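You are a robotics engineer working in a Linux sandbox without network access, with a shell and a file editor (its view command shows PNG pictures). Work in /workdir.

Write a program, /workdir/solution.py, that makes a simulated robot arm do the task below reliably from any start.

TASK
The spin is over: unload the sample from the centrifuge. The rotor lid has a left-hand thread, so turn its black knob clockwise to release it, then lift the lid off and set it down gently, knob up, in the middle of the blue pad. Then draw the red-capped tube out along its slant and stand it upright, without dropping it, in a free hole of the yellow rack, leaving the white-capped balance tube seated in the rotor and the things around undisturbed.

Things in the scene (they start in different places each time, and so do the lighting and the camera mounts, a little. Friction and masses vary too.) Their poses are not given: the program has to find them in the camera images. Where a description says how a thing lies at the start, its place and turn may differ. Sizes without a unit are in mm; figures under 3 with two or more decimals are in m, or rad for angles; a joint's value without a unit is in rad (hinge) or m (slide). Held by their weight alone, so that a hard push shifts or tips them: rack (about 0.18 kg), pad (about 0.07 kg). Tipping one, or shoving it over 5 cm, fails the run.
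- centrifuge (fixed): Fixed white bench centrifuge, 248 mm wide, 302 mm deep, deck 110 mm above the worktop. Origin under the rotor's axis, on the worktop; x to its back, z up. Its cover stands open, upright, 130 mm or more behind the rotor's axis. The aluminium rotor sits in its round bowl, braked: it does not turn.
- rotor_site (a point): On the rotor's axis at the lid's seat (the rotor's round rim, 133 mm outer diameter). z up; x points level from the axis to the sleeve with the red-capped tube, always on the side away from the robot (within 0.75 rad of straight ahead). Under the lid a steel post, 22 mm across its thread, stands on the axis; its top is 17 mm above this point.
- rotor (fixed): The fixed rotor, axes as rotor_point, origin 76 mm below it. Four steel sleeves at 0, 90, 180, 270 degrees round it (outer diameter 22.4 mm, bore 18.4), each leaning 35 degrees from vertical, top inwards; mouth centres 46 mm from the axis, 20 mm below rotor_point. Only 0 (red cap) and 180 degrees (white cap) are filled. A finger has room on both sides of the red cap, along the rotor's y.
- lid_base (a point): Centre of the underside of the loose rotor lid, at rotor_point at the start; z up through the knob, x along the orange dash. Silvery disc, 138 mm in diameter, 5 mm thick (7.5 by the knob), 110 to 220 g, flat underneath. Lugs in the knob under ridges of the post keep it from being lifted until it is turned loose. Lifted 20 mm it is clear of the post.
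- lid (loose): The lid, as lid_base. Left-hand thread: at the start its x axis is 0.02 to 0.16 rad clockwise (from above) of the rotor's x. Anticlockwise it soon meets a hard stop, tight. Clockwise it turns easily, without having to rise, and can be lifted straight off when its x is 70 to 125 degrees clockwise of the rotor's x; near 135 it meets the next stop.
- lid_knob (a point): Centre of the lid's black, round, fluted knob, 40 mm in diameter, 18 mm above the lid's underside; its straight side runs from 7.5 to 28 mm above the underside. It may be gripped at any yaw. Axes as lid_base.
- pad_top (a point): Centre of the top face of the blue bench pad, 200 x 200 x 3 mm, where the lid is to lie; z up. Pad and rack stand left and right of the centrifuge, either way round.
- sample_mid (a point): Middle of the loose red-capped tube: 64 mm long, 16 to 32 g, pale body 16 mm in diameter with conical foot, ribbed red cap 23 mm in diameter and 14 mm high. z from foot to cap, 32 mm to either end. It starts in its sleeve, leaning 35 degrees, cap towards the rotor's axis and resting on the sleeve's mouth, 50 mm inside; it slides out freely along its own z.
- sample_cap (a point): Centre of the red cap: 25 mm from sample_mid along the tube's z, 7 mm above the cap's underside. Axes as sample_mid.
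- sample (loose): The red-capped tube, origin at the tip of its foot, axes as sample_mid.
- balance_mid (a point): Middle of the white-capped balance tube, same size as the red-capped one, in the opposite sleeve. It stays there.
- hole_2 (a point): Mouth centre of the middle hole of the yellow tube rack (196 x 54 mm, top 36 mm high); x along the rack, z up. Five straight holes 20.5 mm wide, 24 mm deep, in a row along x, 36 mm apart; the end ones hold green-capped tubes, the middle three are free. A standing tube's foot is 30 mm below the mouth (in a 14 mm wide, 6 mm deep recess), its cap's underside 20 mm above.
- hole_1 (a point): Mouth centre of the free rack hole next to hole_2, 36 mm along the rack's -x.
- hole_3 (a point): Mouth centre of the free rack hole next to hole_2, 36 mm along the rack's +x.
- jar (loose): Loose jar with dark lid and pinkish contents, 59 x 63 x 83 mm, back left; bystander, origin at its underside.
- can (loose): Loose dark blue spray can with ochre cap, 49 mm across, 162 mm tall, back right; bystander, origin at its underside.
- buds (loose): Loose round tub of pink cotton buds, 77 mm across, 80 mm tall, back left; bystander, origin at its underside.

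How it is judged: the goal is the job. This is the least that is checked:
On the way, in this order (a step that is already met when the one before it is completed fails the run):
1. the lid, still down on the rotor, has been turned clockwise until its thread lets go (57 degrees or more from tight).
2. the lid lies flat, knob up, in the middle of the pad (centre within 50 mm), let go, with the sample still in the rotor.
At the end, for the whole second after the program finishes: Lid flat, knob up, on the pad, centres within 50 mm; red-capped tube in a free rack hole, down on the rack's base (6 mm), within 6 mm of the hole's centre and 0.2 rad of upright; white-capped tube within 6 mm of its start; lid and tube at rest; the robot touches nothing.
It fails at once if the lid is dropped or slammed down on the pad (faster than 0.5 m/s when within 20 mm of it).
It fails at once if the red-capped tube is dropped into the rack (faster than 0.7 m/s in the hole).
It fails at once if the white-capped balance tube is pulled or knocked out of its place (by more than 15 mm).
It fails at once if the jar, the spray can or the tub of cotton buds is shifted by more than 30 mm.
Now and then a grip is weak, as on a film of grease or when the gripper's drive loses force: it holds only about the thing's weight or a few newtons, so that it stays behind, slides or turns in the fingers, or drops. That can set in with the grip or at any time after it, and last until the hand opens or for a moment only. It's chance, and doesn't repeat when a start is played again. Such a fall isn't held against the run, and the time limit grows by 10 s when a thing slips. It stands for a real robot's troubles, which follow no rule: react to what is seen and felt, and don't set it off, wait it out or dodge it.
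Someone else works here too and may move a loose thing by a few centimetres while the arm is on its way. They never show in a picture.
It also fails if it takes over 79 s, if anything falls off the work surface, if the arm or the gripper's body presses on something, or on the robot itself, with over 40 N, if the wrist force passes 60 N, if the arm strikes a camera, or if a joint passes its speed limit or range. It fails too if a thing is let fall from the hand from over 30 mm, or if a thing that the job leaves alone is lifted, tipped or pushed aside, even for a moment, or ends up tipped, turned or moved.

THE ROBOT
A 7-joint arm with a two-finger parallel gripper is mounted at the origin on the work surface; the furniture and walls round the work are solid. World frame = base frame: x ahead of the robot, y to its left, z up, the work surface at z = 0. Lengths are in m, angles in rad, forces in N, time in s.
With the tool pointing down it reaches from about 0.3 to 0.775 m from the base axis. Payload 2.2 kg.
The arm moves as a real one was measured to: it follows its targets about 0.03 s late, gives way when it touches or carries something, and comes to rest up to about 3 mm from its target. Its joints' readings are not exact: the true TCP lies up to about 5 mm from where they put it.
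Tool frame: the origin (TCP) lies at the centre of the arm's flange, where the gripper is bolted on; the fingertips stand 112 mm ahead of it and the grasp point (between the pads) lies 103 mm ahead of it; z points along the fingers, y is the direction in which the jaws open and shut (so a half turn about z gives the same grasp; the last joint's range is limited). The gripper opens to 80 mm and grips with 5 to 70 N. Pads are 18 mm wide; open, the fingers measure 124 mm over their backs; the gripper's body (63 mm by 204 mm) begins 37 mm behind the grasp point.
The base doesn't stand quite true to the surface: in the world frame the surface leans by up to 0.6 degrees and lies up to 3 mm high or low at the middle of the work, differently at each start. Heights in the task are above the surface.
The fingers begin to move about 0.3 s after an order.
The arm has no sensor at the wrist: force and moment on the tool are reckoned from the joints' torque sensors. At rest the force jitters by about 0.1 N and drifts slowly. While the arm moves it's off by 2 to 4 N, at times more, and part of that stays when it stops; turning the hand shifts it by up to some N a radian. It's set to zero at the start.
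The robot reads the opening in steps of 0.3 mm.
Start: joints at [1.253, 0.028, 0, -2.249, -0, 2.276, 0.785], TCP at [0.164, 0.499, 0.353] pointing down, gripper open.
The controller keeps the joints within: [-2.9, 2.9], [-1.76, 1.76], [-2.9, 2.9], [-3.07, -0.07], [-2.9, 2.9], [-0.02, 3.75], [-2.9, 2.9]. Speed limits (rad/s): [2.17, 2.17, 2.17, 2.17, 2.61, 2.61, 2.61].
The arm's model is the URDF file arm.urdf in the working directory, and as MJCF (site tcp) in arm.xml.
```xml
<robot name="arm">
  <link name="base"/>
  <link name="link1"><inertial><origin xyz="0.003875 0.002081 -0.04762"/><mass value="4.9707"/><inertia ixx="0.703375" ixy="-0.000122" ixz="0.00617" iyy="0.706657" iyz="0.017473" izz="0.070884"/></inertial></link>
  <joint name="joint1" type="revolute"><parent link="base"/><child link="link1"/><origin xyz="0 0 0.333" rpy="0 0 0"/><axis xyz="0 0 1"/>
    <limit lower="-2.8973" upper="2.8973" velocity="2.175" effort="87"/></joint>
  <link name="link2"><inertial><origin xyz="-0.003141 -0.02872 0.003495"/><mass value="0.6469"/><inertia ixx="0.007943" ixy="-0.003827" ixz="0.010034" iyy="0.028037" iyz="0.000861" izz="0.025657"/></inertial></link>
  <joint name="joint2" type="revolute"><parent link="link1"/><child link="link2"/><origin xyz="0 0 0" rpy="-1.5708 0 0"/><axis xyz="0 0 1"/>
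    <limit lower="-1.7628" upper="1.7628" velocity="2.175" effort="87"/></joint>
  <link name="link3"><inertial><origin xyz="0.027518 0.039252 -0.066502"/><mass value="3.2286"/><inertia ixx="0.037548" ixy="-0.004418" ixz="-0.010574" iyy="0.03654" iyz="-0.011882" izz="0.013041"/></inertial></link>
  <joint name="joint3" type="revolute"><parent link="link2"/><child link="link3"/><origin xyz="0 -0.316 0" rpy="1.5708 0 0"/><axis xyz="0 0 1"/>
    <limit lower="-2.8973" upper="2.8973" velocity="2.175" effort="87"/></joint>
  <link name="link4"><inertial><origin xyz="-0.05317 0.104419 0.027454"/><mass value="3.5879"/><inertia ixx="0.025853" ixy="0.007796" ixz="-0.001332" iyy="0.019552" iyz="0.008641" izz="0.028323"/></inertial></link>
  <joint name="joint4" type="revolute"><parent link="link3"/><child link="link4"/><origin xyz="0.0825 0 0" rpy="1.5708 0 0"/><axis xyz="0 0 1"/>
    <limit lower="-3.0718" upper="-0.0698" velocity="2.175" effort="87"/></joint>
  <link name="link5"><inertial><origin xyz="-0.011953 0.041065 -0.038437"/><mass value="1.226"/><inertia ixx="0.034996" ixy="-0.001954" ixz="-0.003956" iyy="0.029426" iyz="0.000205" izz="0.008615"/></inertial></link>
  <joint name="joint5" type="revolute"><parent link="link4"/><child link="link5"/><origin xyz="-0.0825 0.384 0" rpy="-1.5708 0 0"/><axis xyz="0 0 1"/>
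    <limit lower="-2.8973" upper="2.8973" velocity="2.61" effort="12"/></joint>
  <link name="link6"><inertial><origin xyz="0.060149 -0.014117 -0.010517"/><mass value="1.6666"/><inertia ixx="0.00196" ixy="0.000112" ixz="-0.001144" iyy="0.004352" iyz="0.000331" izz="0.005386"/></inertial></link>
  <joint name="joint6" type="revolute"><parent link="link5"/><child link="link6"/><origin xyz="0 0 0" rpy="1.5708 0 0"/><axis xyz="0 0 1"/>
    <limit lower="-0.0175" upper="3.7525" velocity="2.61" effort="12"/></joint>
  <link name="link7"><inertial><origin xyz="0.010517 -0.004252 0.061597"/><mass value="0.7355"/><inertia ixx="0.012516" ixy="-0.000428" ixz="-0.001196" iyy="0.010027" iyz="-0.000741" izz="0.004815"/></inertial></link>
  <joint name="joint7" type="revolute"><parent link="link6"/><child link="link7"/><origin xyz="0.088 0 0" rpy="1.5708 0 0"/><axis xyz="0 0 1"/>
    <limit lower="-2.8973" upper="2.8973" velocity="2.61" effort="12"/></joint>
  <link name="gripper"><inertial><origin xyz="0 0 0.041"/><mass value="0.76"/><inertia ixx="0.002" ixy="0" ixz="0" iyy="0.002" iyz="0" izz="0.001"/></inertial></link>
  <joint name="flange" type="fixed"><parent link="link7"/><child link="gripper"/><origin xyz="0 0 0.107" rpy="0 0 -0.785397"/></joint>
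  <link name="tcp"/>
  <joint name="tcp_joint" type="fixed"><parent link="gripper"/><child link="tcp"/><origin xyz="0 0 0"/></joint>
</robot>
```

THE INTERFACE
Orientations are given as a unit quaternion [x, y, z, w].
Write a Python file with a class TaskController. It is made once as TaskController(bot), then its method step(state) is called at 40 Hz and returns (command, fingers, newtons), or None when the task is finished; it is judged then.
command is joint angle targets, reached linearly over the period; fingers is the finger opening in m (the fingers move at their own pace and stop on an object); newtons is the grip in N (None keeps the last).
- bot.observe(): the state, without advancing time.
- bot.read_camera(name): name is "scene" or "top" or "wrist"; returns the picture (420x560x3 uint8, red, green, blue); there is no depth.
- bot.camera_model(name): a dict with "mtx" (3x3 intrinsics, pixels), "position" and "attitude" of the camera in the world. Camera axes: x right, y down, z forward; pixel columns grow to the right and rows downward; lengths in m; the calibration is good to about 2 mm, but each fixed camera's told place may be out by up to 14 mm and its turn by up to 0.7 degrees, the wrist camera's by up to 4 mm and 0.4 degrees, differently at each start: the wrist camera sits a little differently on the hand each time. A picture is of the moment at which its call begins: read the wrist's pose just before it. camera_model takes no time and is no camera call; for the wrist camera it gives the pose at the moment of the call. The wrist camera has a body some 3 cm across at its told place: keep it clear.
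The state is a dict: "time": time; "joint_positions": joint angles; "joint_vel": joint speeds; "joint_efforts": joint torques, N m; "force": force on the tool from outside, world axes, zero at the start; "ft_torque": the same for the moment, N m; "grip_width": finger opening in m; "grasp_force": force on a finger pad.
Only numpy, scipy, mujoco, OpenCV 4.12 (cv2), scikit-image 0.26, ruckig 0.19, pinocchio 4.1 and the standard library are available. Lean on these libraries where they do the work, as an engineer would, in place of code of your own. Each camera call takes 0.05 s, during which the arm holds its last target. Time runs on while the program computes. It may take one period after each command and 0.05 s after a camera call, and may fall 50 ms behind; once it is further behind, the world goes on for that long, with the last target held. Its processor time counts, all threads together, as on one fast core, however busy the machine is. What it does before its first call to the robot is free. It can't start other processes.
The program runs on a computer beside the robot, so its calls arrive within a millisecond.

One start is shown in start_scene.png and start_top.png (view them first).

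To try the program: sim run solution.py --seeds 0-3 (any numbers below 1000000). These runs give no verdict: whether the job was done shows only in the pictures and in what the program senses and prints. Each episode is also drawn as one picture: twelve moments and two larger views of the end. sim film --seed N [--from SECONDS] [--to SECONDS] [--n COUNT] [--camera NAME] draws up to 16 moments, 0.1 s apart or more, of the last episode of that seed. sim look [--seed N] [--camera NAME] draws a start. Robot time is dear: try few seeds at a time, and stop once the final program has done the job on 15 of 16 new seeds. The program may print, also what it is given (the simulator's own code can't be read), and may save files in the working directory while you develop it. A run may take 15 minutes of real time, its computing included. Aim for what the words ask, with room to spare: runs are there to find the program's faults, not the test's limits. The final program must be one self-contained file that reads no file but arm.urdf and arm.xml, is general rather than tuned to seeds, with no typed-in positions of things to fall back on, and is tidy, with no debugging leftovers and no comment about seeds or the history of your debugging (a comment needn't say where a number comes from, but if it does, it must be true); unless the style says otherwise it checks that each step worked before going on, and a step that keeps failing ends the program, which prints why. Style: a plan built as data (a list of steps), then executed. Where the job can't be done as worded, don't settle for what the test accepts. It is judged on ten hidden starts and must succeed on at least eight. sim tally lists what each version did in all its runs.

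View /workdir/start_scene.png

View /workdir/start_top.png

```bash
cd /workdir; ls -la; cat arm.xml; sim --help; sim run --help; sim look --help; sim film --help; nproc
```

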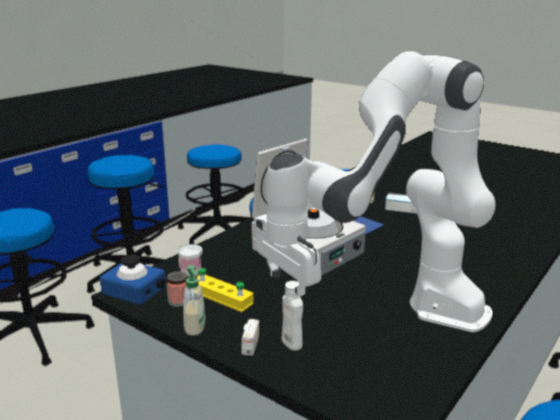

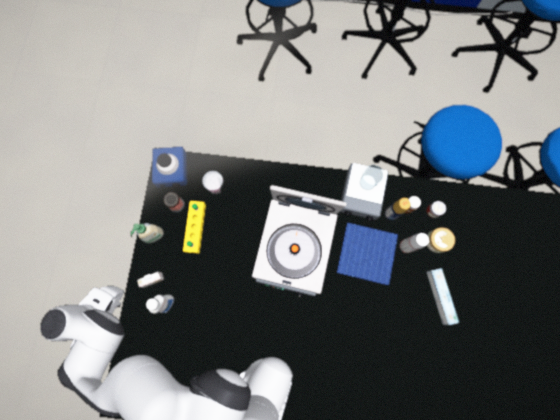

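```text
total 756
drwxr-xr-x  3 agent agent   4096 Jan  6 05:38 .
drwxr-xr-x 23 root  root    4096 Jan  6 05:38 ..
-rw-r--r--  1 agent agent   3566 Jan  1  1970 arm.urdf
-rw-r--r--  1 agent agent   2532 Jan  1  1970 arm.xml
drwxr-xr-x  2 agent agent   4096 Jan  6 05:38 pics
-rw-r--r--  1 agent agent 379974 Jan  1  1970 start_scene.png
-rw-r--r--  1 agent agent 370739 Jan  1  1970 start_top.png
<mujoco model="arm">
  <compiler angle="radian" eulerseq="XYZ"/>
  <worldbody>
    <body name="link1" pos="0 0 0.333" euler="0 0 0">
      <joint name="joint1" axis="0 0 1" range="-2.8973 2.8973" armature="0.152"/>
      <inertial pos="0.003875 0.002081 -0.04762" mass="4.9707" fullinertia="0.703375 0.706657 0.070884 -0.000122 0.00617 0.017473"/>
      <body name="link2" pos="0 0 0" euler="-1.5708 0 0">
        <joint name="joint2" axis="0 0 1" range="-1.7628 1.7628" armature="0.056"/>
        <inertial pos="-0.003141 -0.02872 0.003495" mass="0.6469" fullinertia="0.007943 0.028037 0.025657 -0.003827 0.010034 0.000861"/>
        <body name="link3" pos="0 -0.316 0" euler="1.5708 0 0">
          <joint name="joint3" axis="0 0 1" range="-2.8973 2.8973" armature="0.11"/>
          <inertial pos="0.027518 0.039252 -0.066502" mass="3.2286" fullinertia="0.037548 0.03654 0.013041 -0.004418 -0.010574 -0.011882"/>
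          <body name="link4" pos="0.0825 0 0" euler="1.5708 0 0">
            <joint name="joint4" axis="0 0 1" range="-3.0718 -0.0698" armature="0.195"/>
            <inertial pos="-0.05317 0.104419 0.027454" mass="3.5879" fullinertia="0.025853 0.019552 0.028323 0.007796 -0.001332 0.008641"/>
            <body name="link5" pos="-0.0825 0.384 0" euler="-1.5708 0 0">
              <joint name="joint5" axis="0 0 1" range="-2.8973 2.8973" armature="0.11"/>
              <inertial pos="-0.011953 0.041065 -0.038437" mass="1.226" fullinertia="0.034996 0.029426 0.008615 -0.001954 -0.003956 0.000205"/>
              <body name="link6" pos="0 0 0" euler="1.5708 0 0">
                <joint name="joint6" axis="0 0 1" range="-0.0175 3.7525" armature="0.115"/>
                <inertial pos="0.060149 -0.014117 -0.010517" mass="1.6666" fullinertia="0.00196 0.004352 0.005386 0.000112 -0.001144 0.000331"/>
                <body name="link7" pos="0.088 0 0" euler="1.5708 0 0">
                  <joint name="joint7" axis="0 0 1" range="-2.8973 2.8973" armature="0.0372"/>
                  <inertial pos="0.010517 -0.004252 0.061597" mass="0.7355" fullinertia="0.012516 0.010027 0.004815 -0.000428 -0.001196 -0.000741"/>
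                  <body name="gripper" pos="0 0 0.107" euler="0 0 -0.785397">
                    <inertial pos="0 0 0.041" mass="0.76" diaginertia="0.002 0.002 0.001"/>
                    <site name="tcp" pos="0 0 0"/>
                  </body>
                </body>
              </body>
            </body>
          </body>
        </body>
      </body>
    </body>
  </worldbody>
</mujoco>usage: sim [-h] {run,look,film,tally} ...

positional arguments:
  {run,look,film,tally}

options:
  -h, --help            show this help message and exit
usage: sim run [-h] [--seeds SEEDS] [--film] program

positional arguments:
  program

options:
  -h, --help     show this help message and exit
  --seeds SEEDS
  --film
usage: sim look [-h] [--seed SEED] [--camera CAMERA]

options:
  -h, --help       show this help message and exit
  --seed SEED
  --camera CAMERA
usage: sim film [-h] [--seed SEED] [--from START] [--to STOP] [--n N]
                [--camera CAMERA]

options:
  -h, --help       show this help message and exit
  --seed SEED
  --from START
  --to STOP
  --n N
  --camera CAMERA
4
```

```bash
cd /workdir; for s in 0 1 2 3 4 5; do sim look --seed $s --camera top; done; sim look --seed 0 --camera wrist; ls pics; sim tally
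```

```text
picture: /workdir/pics/look_1.png
picture: /workdir/pics/look_2.png
picture: /workdir/pics/look_3.png
picture: /workdir/pics/look_4.png
picture: /workdir/pics/look_5.png
picture: /workdir/pics/look_6.png
picture: /workdir/pics/look_7.png
look_1.png
look_2.png
look_3.png
look_4.png
look_5.png
look_6.png
look_7.png
no runs yet
```

```bash
cd /workdir; python3 -c "
import cv2,numpy as np
ims=[cv2.imread(f'pics/look_{i}.png') for i in range(1,7)]
print(ims[0].shape)
ims=[cv2.resize(i[110:350,110:480],None,fx=2,fy=2,interpolation=cv2.INTER_CUBIC) for i in ims]
cv2.imwrite('m.png',np.vstack([np.hstack(ims[i:i+2]) for i in (0,2,4)]))"
```

View /workdir/m.png

View /workdir/pics/look_7.png

```text
(420, 560, 3)
```

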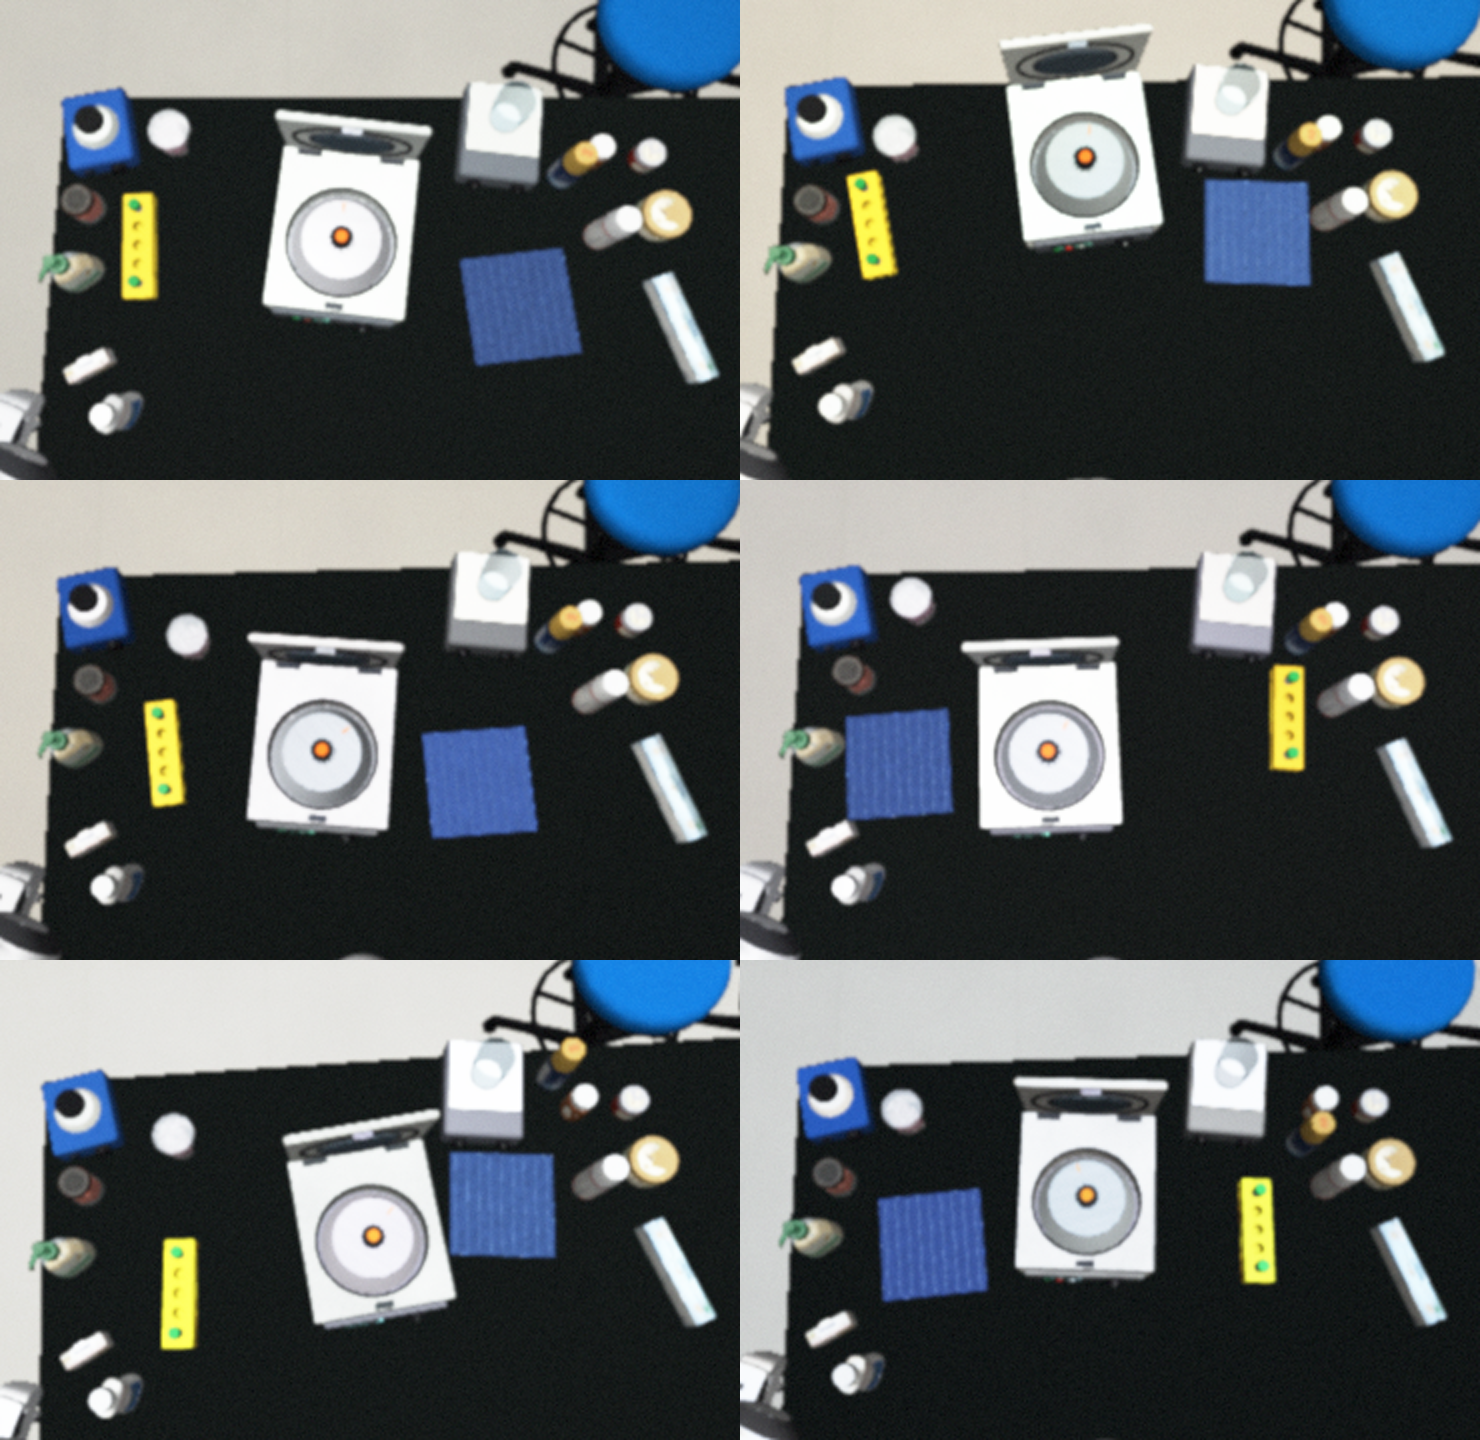

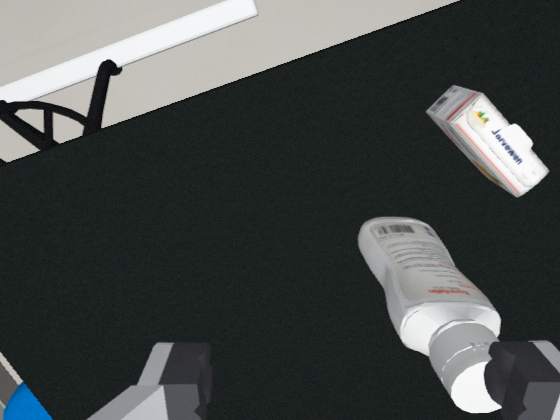

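```bash
cd /workdir; mkdir -p dev; cat > dev/p0.py <<'E'
import numpy as np, mujoco, cv2
from scipy.spatial.transform import Rotation as R
np.set_printoptions(precision=4,suppress=True)
class TaskController:
    def __init__(s,bot): s.bot=bot
    def step(s,st):
        print(st)
        m=mujoco.MjModel.from_xml_path('arm.xml');d=mujoco.MjData(m);d.qpos[:]=st['joint_positions'];mujoco.mj_kinematics(m,d)
        p=d.site_xpos[0];Rt=d.site_xmat[0].reshape(3,3);print(p,Rt)
        for n in('scene','top','wrist'):
            c=s.bot.camera_model(n);print(n,c);Rc=R.from_quat(c['attitude']).as_matrix();print(Rc)
            cv2.imwrite(f'dev/p0_{n}.png',s.bot.read_camera(n)[...,::-1])
        print(Rt.T@(c['position']-p),Rt.T@Rc)
        return None
E
sim run dev/p0.py --seeds 0; ls dev pics
```

```text
seed 0: ran (1.45 s)
  peaks (forces smoothed over 0.04 s; joint_speed as a share of its limit): {'wrist_N': 0.02, 'joint_speed': 0.0}
  printed:
    {'time': 0.0, 'joint_positions': array([ 1.2527,  0.0269,  0.0001, -2.2511,  0.    ,  2.2762,  0.7854]), 'joint_vel': array([-0.0036, -0.0016, -0.0029, -0.0004,  0.0017,  0.0051,  0.0007]), 'joint_efforts': array([  0.0517, -29.6393,   0.0733,  21.7598,   0.4654,   2.573 ,
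             0.0853]), 'force': array([0., 0., 0.]), 'ft_torque': array([-0.0035, -0.0022, -0.0052]), 'grasp_force': 0.0, 'grip_width': 0.08058000000000001}
    [0.1639 0.498  0.3527] [[ 0.3127  0.9498 -0.0006]
     [ 0.9498 -0.3127 -0.0017]
     [-0.0018 -0.     -1.    ]]
    scene {'mtx': array([[576.8721,   0.    , 280.4105],
           [  0.    , 576.8721, 221.2477],
           [  0.    ,   0.    ,   1.    ]]), 'position': array([-0.5007,  1.3716,  0.89  ]), 'attitude': array([-0.2518,  0.8033, -0.51  ,  0.1767])}
    [[-0.8108 -0.2242  0.5407]
     [-0.5847  0.353  -0.7304]
     [-0.0271 -0.9083 -0.4173]]
    top {'mtx': array([[366.4617,   0.    , 276.8181],
           [  0.    , 366.4617, 216.9638],
           [  0.    ,   0.    ,   1.    ]]), 'position': array([0.2984, 0.0184, 1.4032]), 'attitude': array([-0.6995,  0.7069, -0.0723,  0.0752])}
    [[-0.01   -0.9782  0.2075]
     [-0.9999  0.0109  0.0029]
     [-0.0051 -0.2074 -0.9782]]
    wrist {'mtx': array([[396.1805,   0.    , 281.956 ],
           [  0.    , 396.1805, 209.3877],
           [  0.    ,   0.    ,   1.    ]]), 'position': array([0.1739, 0.5785, 0.3327]), 'attitude': array([ 0.9695, -0.1556, -0.03  ,  0.1869])}
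    [[ 0.9498 -0.2906 -0.1163]
     [-0.313  -0.8817 -0.3532]
     [ 0.0001  0.3718 -0.9283]]
    [ 0.0796 -0.0157  0.0199] [[-0.0003 -0.929  -0.3701]
     [ 1.     -0.0003  0.    ]
     [-0.0001 -0.3701  0.929 ]]
1 run
dev:
p0.py
p0_scene.png
p0_top.png
p0_wrist.png

pics:
look_1.png
look_2.png
look_3.png
look_4.png
look_5.png
look_6.png
look_7.png
```

```bash
cd /workdir; cat > dev/p1.py <<'E'
import numpy as np, mujoco, cv2, pickle
from scipy.spatial.transform import Rotation as Rot
from scipy.interpolate import CubicSpline
np.set_printoptions(precision=4,suppress=True,linewidth=150)
m=mujoco.MjModel.from_xml_path('arm.xml');d=mujoco.MjData(m)
def fk(q):
    d.qpos[:]=q;mujoco.mj_kinematics(m,d);R=d.site_xmat[0].reshape(3,3).copy();return d.site_xpos[0]+R[:,2]*.103,R
def ik(p,R,q):
    q=q.copy();J=np.zeros((6,7))
    for i in range(40):
        p0,R0=fk(q);e=np.r_[p-p0,cv2.Rodrigues(R@R0.T)[0].ravel()]
        if abs(e).max()<2e-5:break
        mujoco.mj_comPos(m,d);mujoco.mj_jac(m,d,J[:3],J[3:],p0,m.nbody-1)
        q+=J.T@np.linalg.solve(J@J.T+1e-5*np.eye(6),e)
    return q
def ori(y,t=0): return Rot.from_euler('ZYX',[y,-t,np.pi]).as_matrix()
def hit(c,uv,z):
    r=Rot.from_quat(c['attitude']).as_matrix()@np.linalg.solve(c['mtx'],[*uv,1]);return c['position']+r*(z-c['position'][2])/r[2]
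def blobs(im,lo,hi):
    k=cv2.inRange(cv2.cvtColor(im,cv2.COLOR_RGB2HSV),lo,hi);n,l,s,c=cv2.connectedComponentsWithStats(k)
    return sorted([(s[i,4],c[i]) for i in range(1,n)],key=lambda a:-a[0])
class TaskController:
    def __init__(s,bot): s.bot=bot;s.g=s.run();s.w=.08;s.f=40;s.pics=[];s.log=[];s.q=None
    def step(s,st):
        s.st=st
        if s.q is None:s.q=st['joint_positions'].copy();s.x=np.r_[fk(s.q)[0],1.2527,0]
        s.log.append((st,s.q.copy()))
        try: next(s.g)
        except StopIteration:
            pickle.dump((s.pics,s.log),open('dev/p1.pkl','wb'));return None
        return s.q,s.w,s.f
    def go(s,p,y,T,t=0):
        x0=s.x;x1=np.r_[p,y,t];n=int(T*40)
        for i in range(1,n+1):
            u=i/n;u=u**3*(10-15*u+6*u*u);s.x=x0+(x1-x0)*u;s.q=ik(s.x[:3],ori(*s.x[3:]),s.q);yield
        yield from s.wait(.25)
    def wait(s,T):
        for i in range(int(T*40)):yield
    def snap(s,tag,n='wrist'):
        st=s.bot.observe();c=s.bot.camera_model(n);im=s.bot.read_camera(n);s.pics.append((tag,n,im,c,st))
        print(tag,round(st['time'],2),'err',fk(st['joint_positions'])[0]-s.x[:3],'F',st['force'],st['grip_width'],st['grasp_force']);return im,c
    def run(s):
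        im,c=s.snap('top','top')
        k=[p for p in (hit(c,b[1],.15) for b in blobs(im,(5,130,130),(20,255,255))) if abs(p[1])<.2][0]
        pad=[p for p in (hit(c,b[1],.0) for b in blobs(im,(105,100,60),(125,255,255))) if abs(p[1])<.45 and p[0]<.7][0]
        print(k,pad);A=np.zeros((3,3));b=np.zeros(3)
        yield from s.go(s.x[:3]+[0,0,.05],1.25,.6)
        for i,(dx,z,y,T) in enumerate([(-.04,.28,1.2,2),(-.03,.22,3.0,1.8),(-.02,.22,1.5,1.5),(-.02,.22,0,1.5)]):
            yield from s.go([k[0]+dx,k[1],z],y,T);im,c=s.snap(f'knob{i}')
            r=hit(c,blobs(im,(5,130,130),(22,255,255))[0][1],0)-c['position'];r/=np.linalg.norm(r);P=np.eye(3)-np.outer(r,r);A+=P;b+=P@c['position']
        k=np.linalg.solve(A,b);print('knob top',k)
        yield from s.go(k+[0,0,.03],.9,1.2);s.snap('above')
        g=k+[0,0,-.009]
        yield from s.go(g,.9,.8);s.snap('at');s.w=0;yield from s.wait(1);s.snap('grip')
        yield from s.go(g,.9-1.6,1.6);s.snap('turned')
        yield from s.go(g+[0,0,.006],-.7,.5);s.snap('try')
        if s.st['force'][2]<-9:return
        yield from s.go(g+[0,0,.04],-.7,.8);s.snap('lift');s.snap('lift','top')
        yield from s.go([pad[0],pad[1],g[2]+.04],-.7,1.6);s.snap('hover');s.snap('hover','top');s.snap('hover','scene')
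        yield from s.go([pad[0],pad[1],.04],-.7,1.);s.snap('low');f0=s.st['force'][2]
        while s.st['force'][2]-f0<6 and s.x[2]>.008:
            s.x[2]-=.0005;s.q=ik(s.x[:3],ori(*s.x[3:]),s.q);yield
        print(s.x);s.snap('down');s.w=.08;yield from s.wait(.8)
        yield from s.go([pad[0],pad[1],.22],-.7,1.);s.snap('placed')
        yield from s.go([k[0]-.02,k[1],.2],1.57,2.);s.snap('rot0')
        yield from s.go([k[0],k[1],.165],1.57,.7);s.snap('rot1')
        yield from s.go([k[0],k[1],.2],3.14,1.5);s.snap('rot2')
        yield from s.go([k[0]+.02,k[1],.16],3.14,.7);s.snap('rot3')
        yield from s.go([k[0],k[1],.18],1.57,1.5)
        yield from s.go([k[0],k[1]+.02,.17],1.57,1,-.5);s.snap('rot4');s.snap('rot4','scene')
E
sim run dev/p1.py --seeds 0
cat > dev/mont.py <<'E'
import pickle,sys,cv2,numpy as np
pics=pickle.load(open(sys.argv[1],'rb'))[0]
idx=eval(sys.argv[2]) if len(sys.argv)>2 else range(len(pics))
ims=[]
for i in idx:
    t,n,im,c,st=pics[i][:5];im=im[...,::-1].copy();cv2.putText(im,f'{i} {t} {st["time"]:.1f}',(5,20),0,.6,(255,0,255),2);ims.append(im)
w=3 if len(ims)<=9 else 4
while len(ims)%w: ims.append(ims[0]*0)
cv2.imwrite('m.png',np.vstack([np.hstack(ims[i:i+w]) for i in range(0,len(ims),w)]))
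E
python3 dev/mont.py dev/p1.pkl 'range(1,13)'; cp m.png m1.png;python3 dev/mont.py dev/p1.pkl 'range(13,len(pics))'
```

View /workdir/m1.png

View /workdir/m.png

```text
seed 0: ran (32.62 s)
  peaks (forces smoothed over 0.04 s; joint_speed as a share of its limit): {'wrist_N': 4.2, 'joint_speed': 0.76}
  printed:
    top 0.0 err [0. 0. 0.] F [0. 0. 0.] 0.08058000000000001 0.0
    [0.5269 0.0104 0.15  ] [ 0.4134 -0.3286  0.    ]
    knob0 3.15 err [-0.0007 -0.0006 -0.0004] F [ 0.0059  0.2331 -0.9337] 0.08007 0.0
    knob1 5.25 err [-0.0002 -0.0004  0.0005] F [-6.0246 -3.6485 -0.8976] 0.08007 0.0
    knob2 7.05 err [-0.0005 -0.0006 -0.0004] F [-2.3384  1.4665 -0.8464] 0.08007 0.0
    knob3 8.85 err [-0.0008 -0.0002 -0.0005] F [ 3.0468 -2.7329 -0.6359] 0.08007 0.0
    knob top [0.5189 0.0127 0.1766]
    above 10.35 err [-0.0011 -0.0004 -0.0001] F [ 0.1239 -0.0722 -0.2137] 0.08007 0.0
    at 11.45 err [-0.0005 -0.0005 -0.0004] F [-0.6194 -0.5698 -1.3017] 0.08007 0.0
    grip 12.5 err [-0.0005 -0.0005 -0.0003] F [-0.6662 -0.1564 -0.5976] 0.03672 43.00653729455007
    turned 14.4 err [-0.0005  0.0001 -0.0002] F [ 1.4938 -4.8956  0.1978] 0.03672 43.04636956039758
    try 15.2 err [-0.0003 -0.0002 -0.0014] F [ 1.776  -6.0339 -2.0015] 0.03672 42.97160331149826
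    lift 16.3 err [-0.0003 -0.0001 -0.0012] F [ 2.0886 -4.8994 -2.2833] 0.03672 42.97187682252115
    lift 16.35 err [-0.0003 -0.0001 -0.0012] F [ 1.8193 -4.8643 -2.0357] 0.03672 42.97212473957188
    hover 18.25 err [-0.0009  0.0008 -0.0011] F [ 2.8871 -5.3897 -1.4897] 0.03672 42.97184718553581
    hover 18.3 err [-0.0009  0.0008 -0.0011] F [ 3.2145 -5.5555 -1.5449] 0.03672 42.97196528854329
    hover 18.35 err [-0.0009  0.0008 -0.0011] F [ 2.963  -5.632  -1.7106] 0.03672 42.97177335019114
    low 19.65 err [-0.0001  0.0004 -0.0012] F [ 2.7115 -5.0271 -1.5097] 0.03672 42.971217200124556
    [ 0.4134 -0.3286  0.0345 -0.7     0.    ]
    down 19.98 err [-0.0012  0.0011  0.0006] F [ 0.8306 -5.5188  5.5298] 0.03672 43.33493100895794
    placed 22.07 err [-0.0004  0.0003 -0.0003] F [ 1.965  -5.236  -0.0542] 0.08007 0.0
    rot0 24.38 err [-0.0004 -0.0002 -0.0003] F [-0.6866 -0.5838 -1.5102] 0.08007 0.0
    rot1 25.38 err [ 0.     -0.0008 -0.0005] F [-2.1203  0.7202 -1.148 ] 0.08007 0.0
    rot2 27.18 err [ 0.0004 -0.0001 -0.001 ] F [-5.3736 -4.7733 -0.923 ] 0.08007 0.0
    rot3 28.18 err [ 0.0004 -0.0006 -0.0004] F [-6.3431 -3.7771 -0.0331] 0.08007 0.0
    rot4 31.23 err [ 0.0004 -0.0006 -0.0009] F [-1.5422 -0.6606 -2.3473] 0.08007 0.0
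    rot4 31.27 err [ 0.0004 -0.0006 -0.0009] F [-1.4317 -0.5878 -2.6076] 0.08007 0.0
seed 0 drawn, picture: /workdir/pics/film_2_0.png
1 run
```

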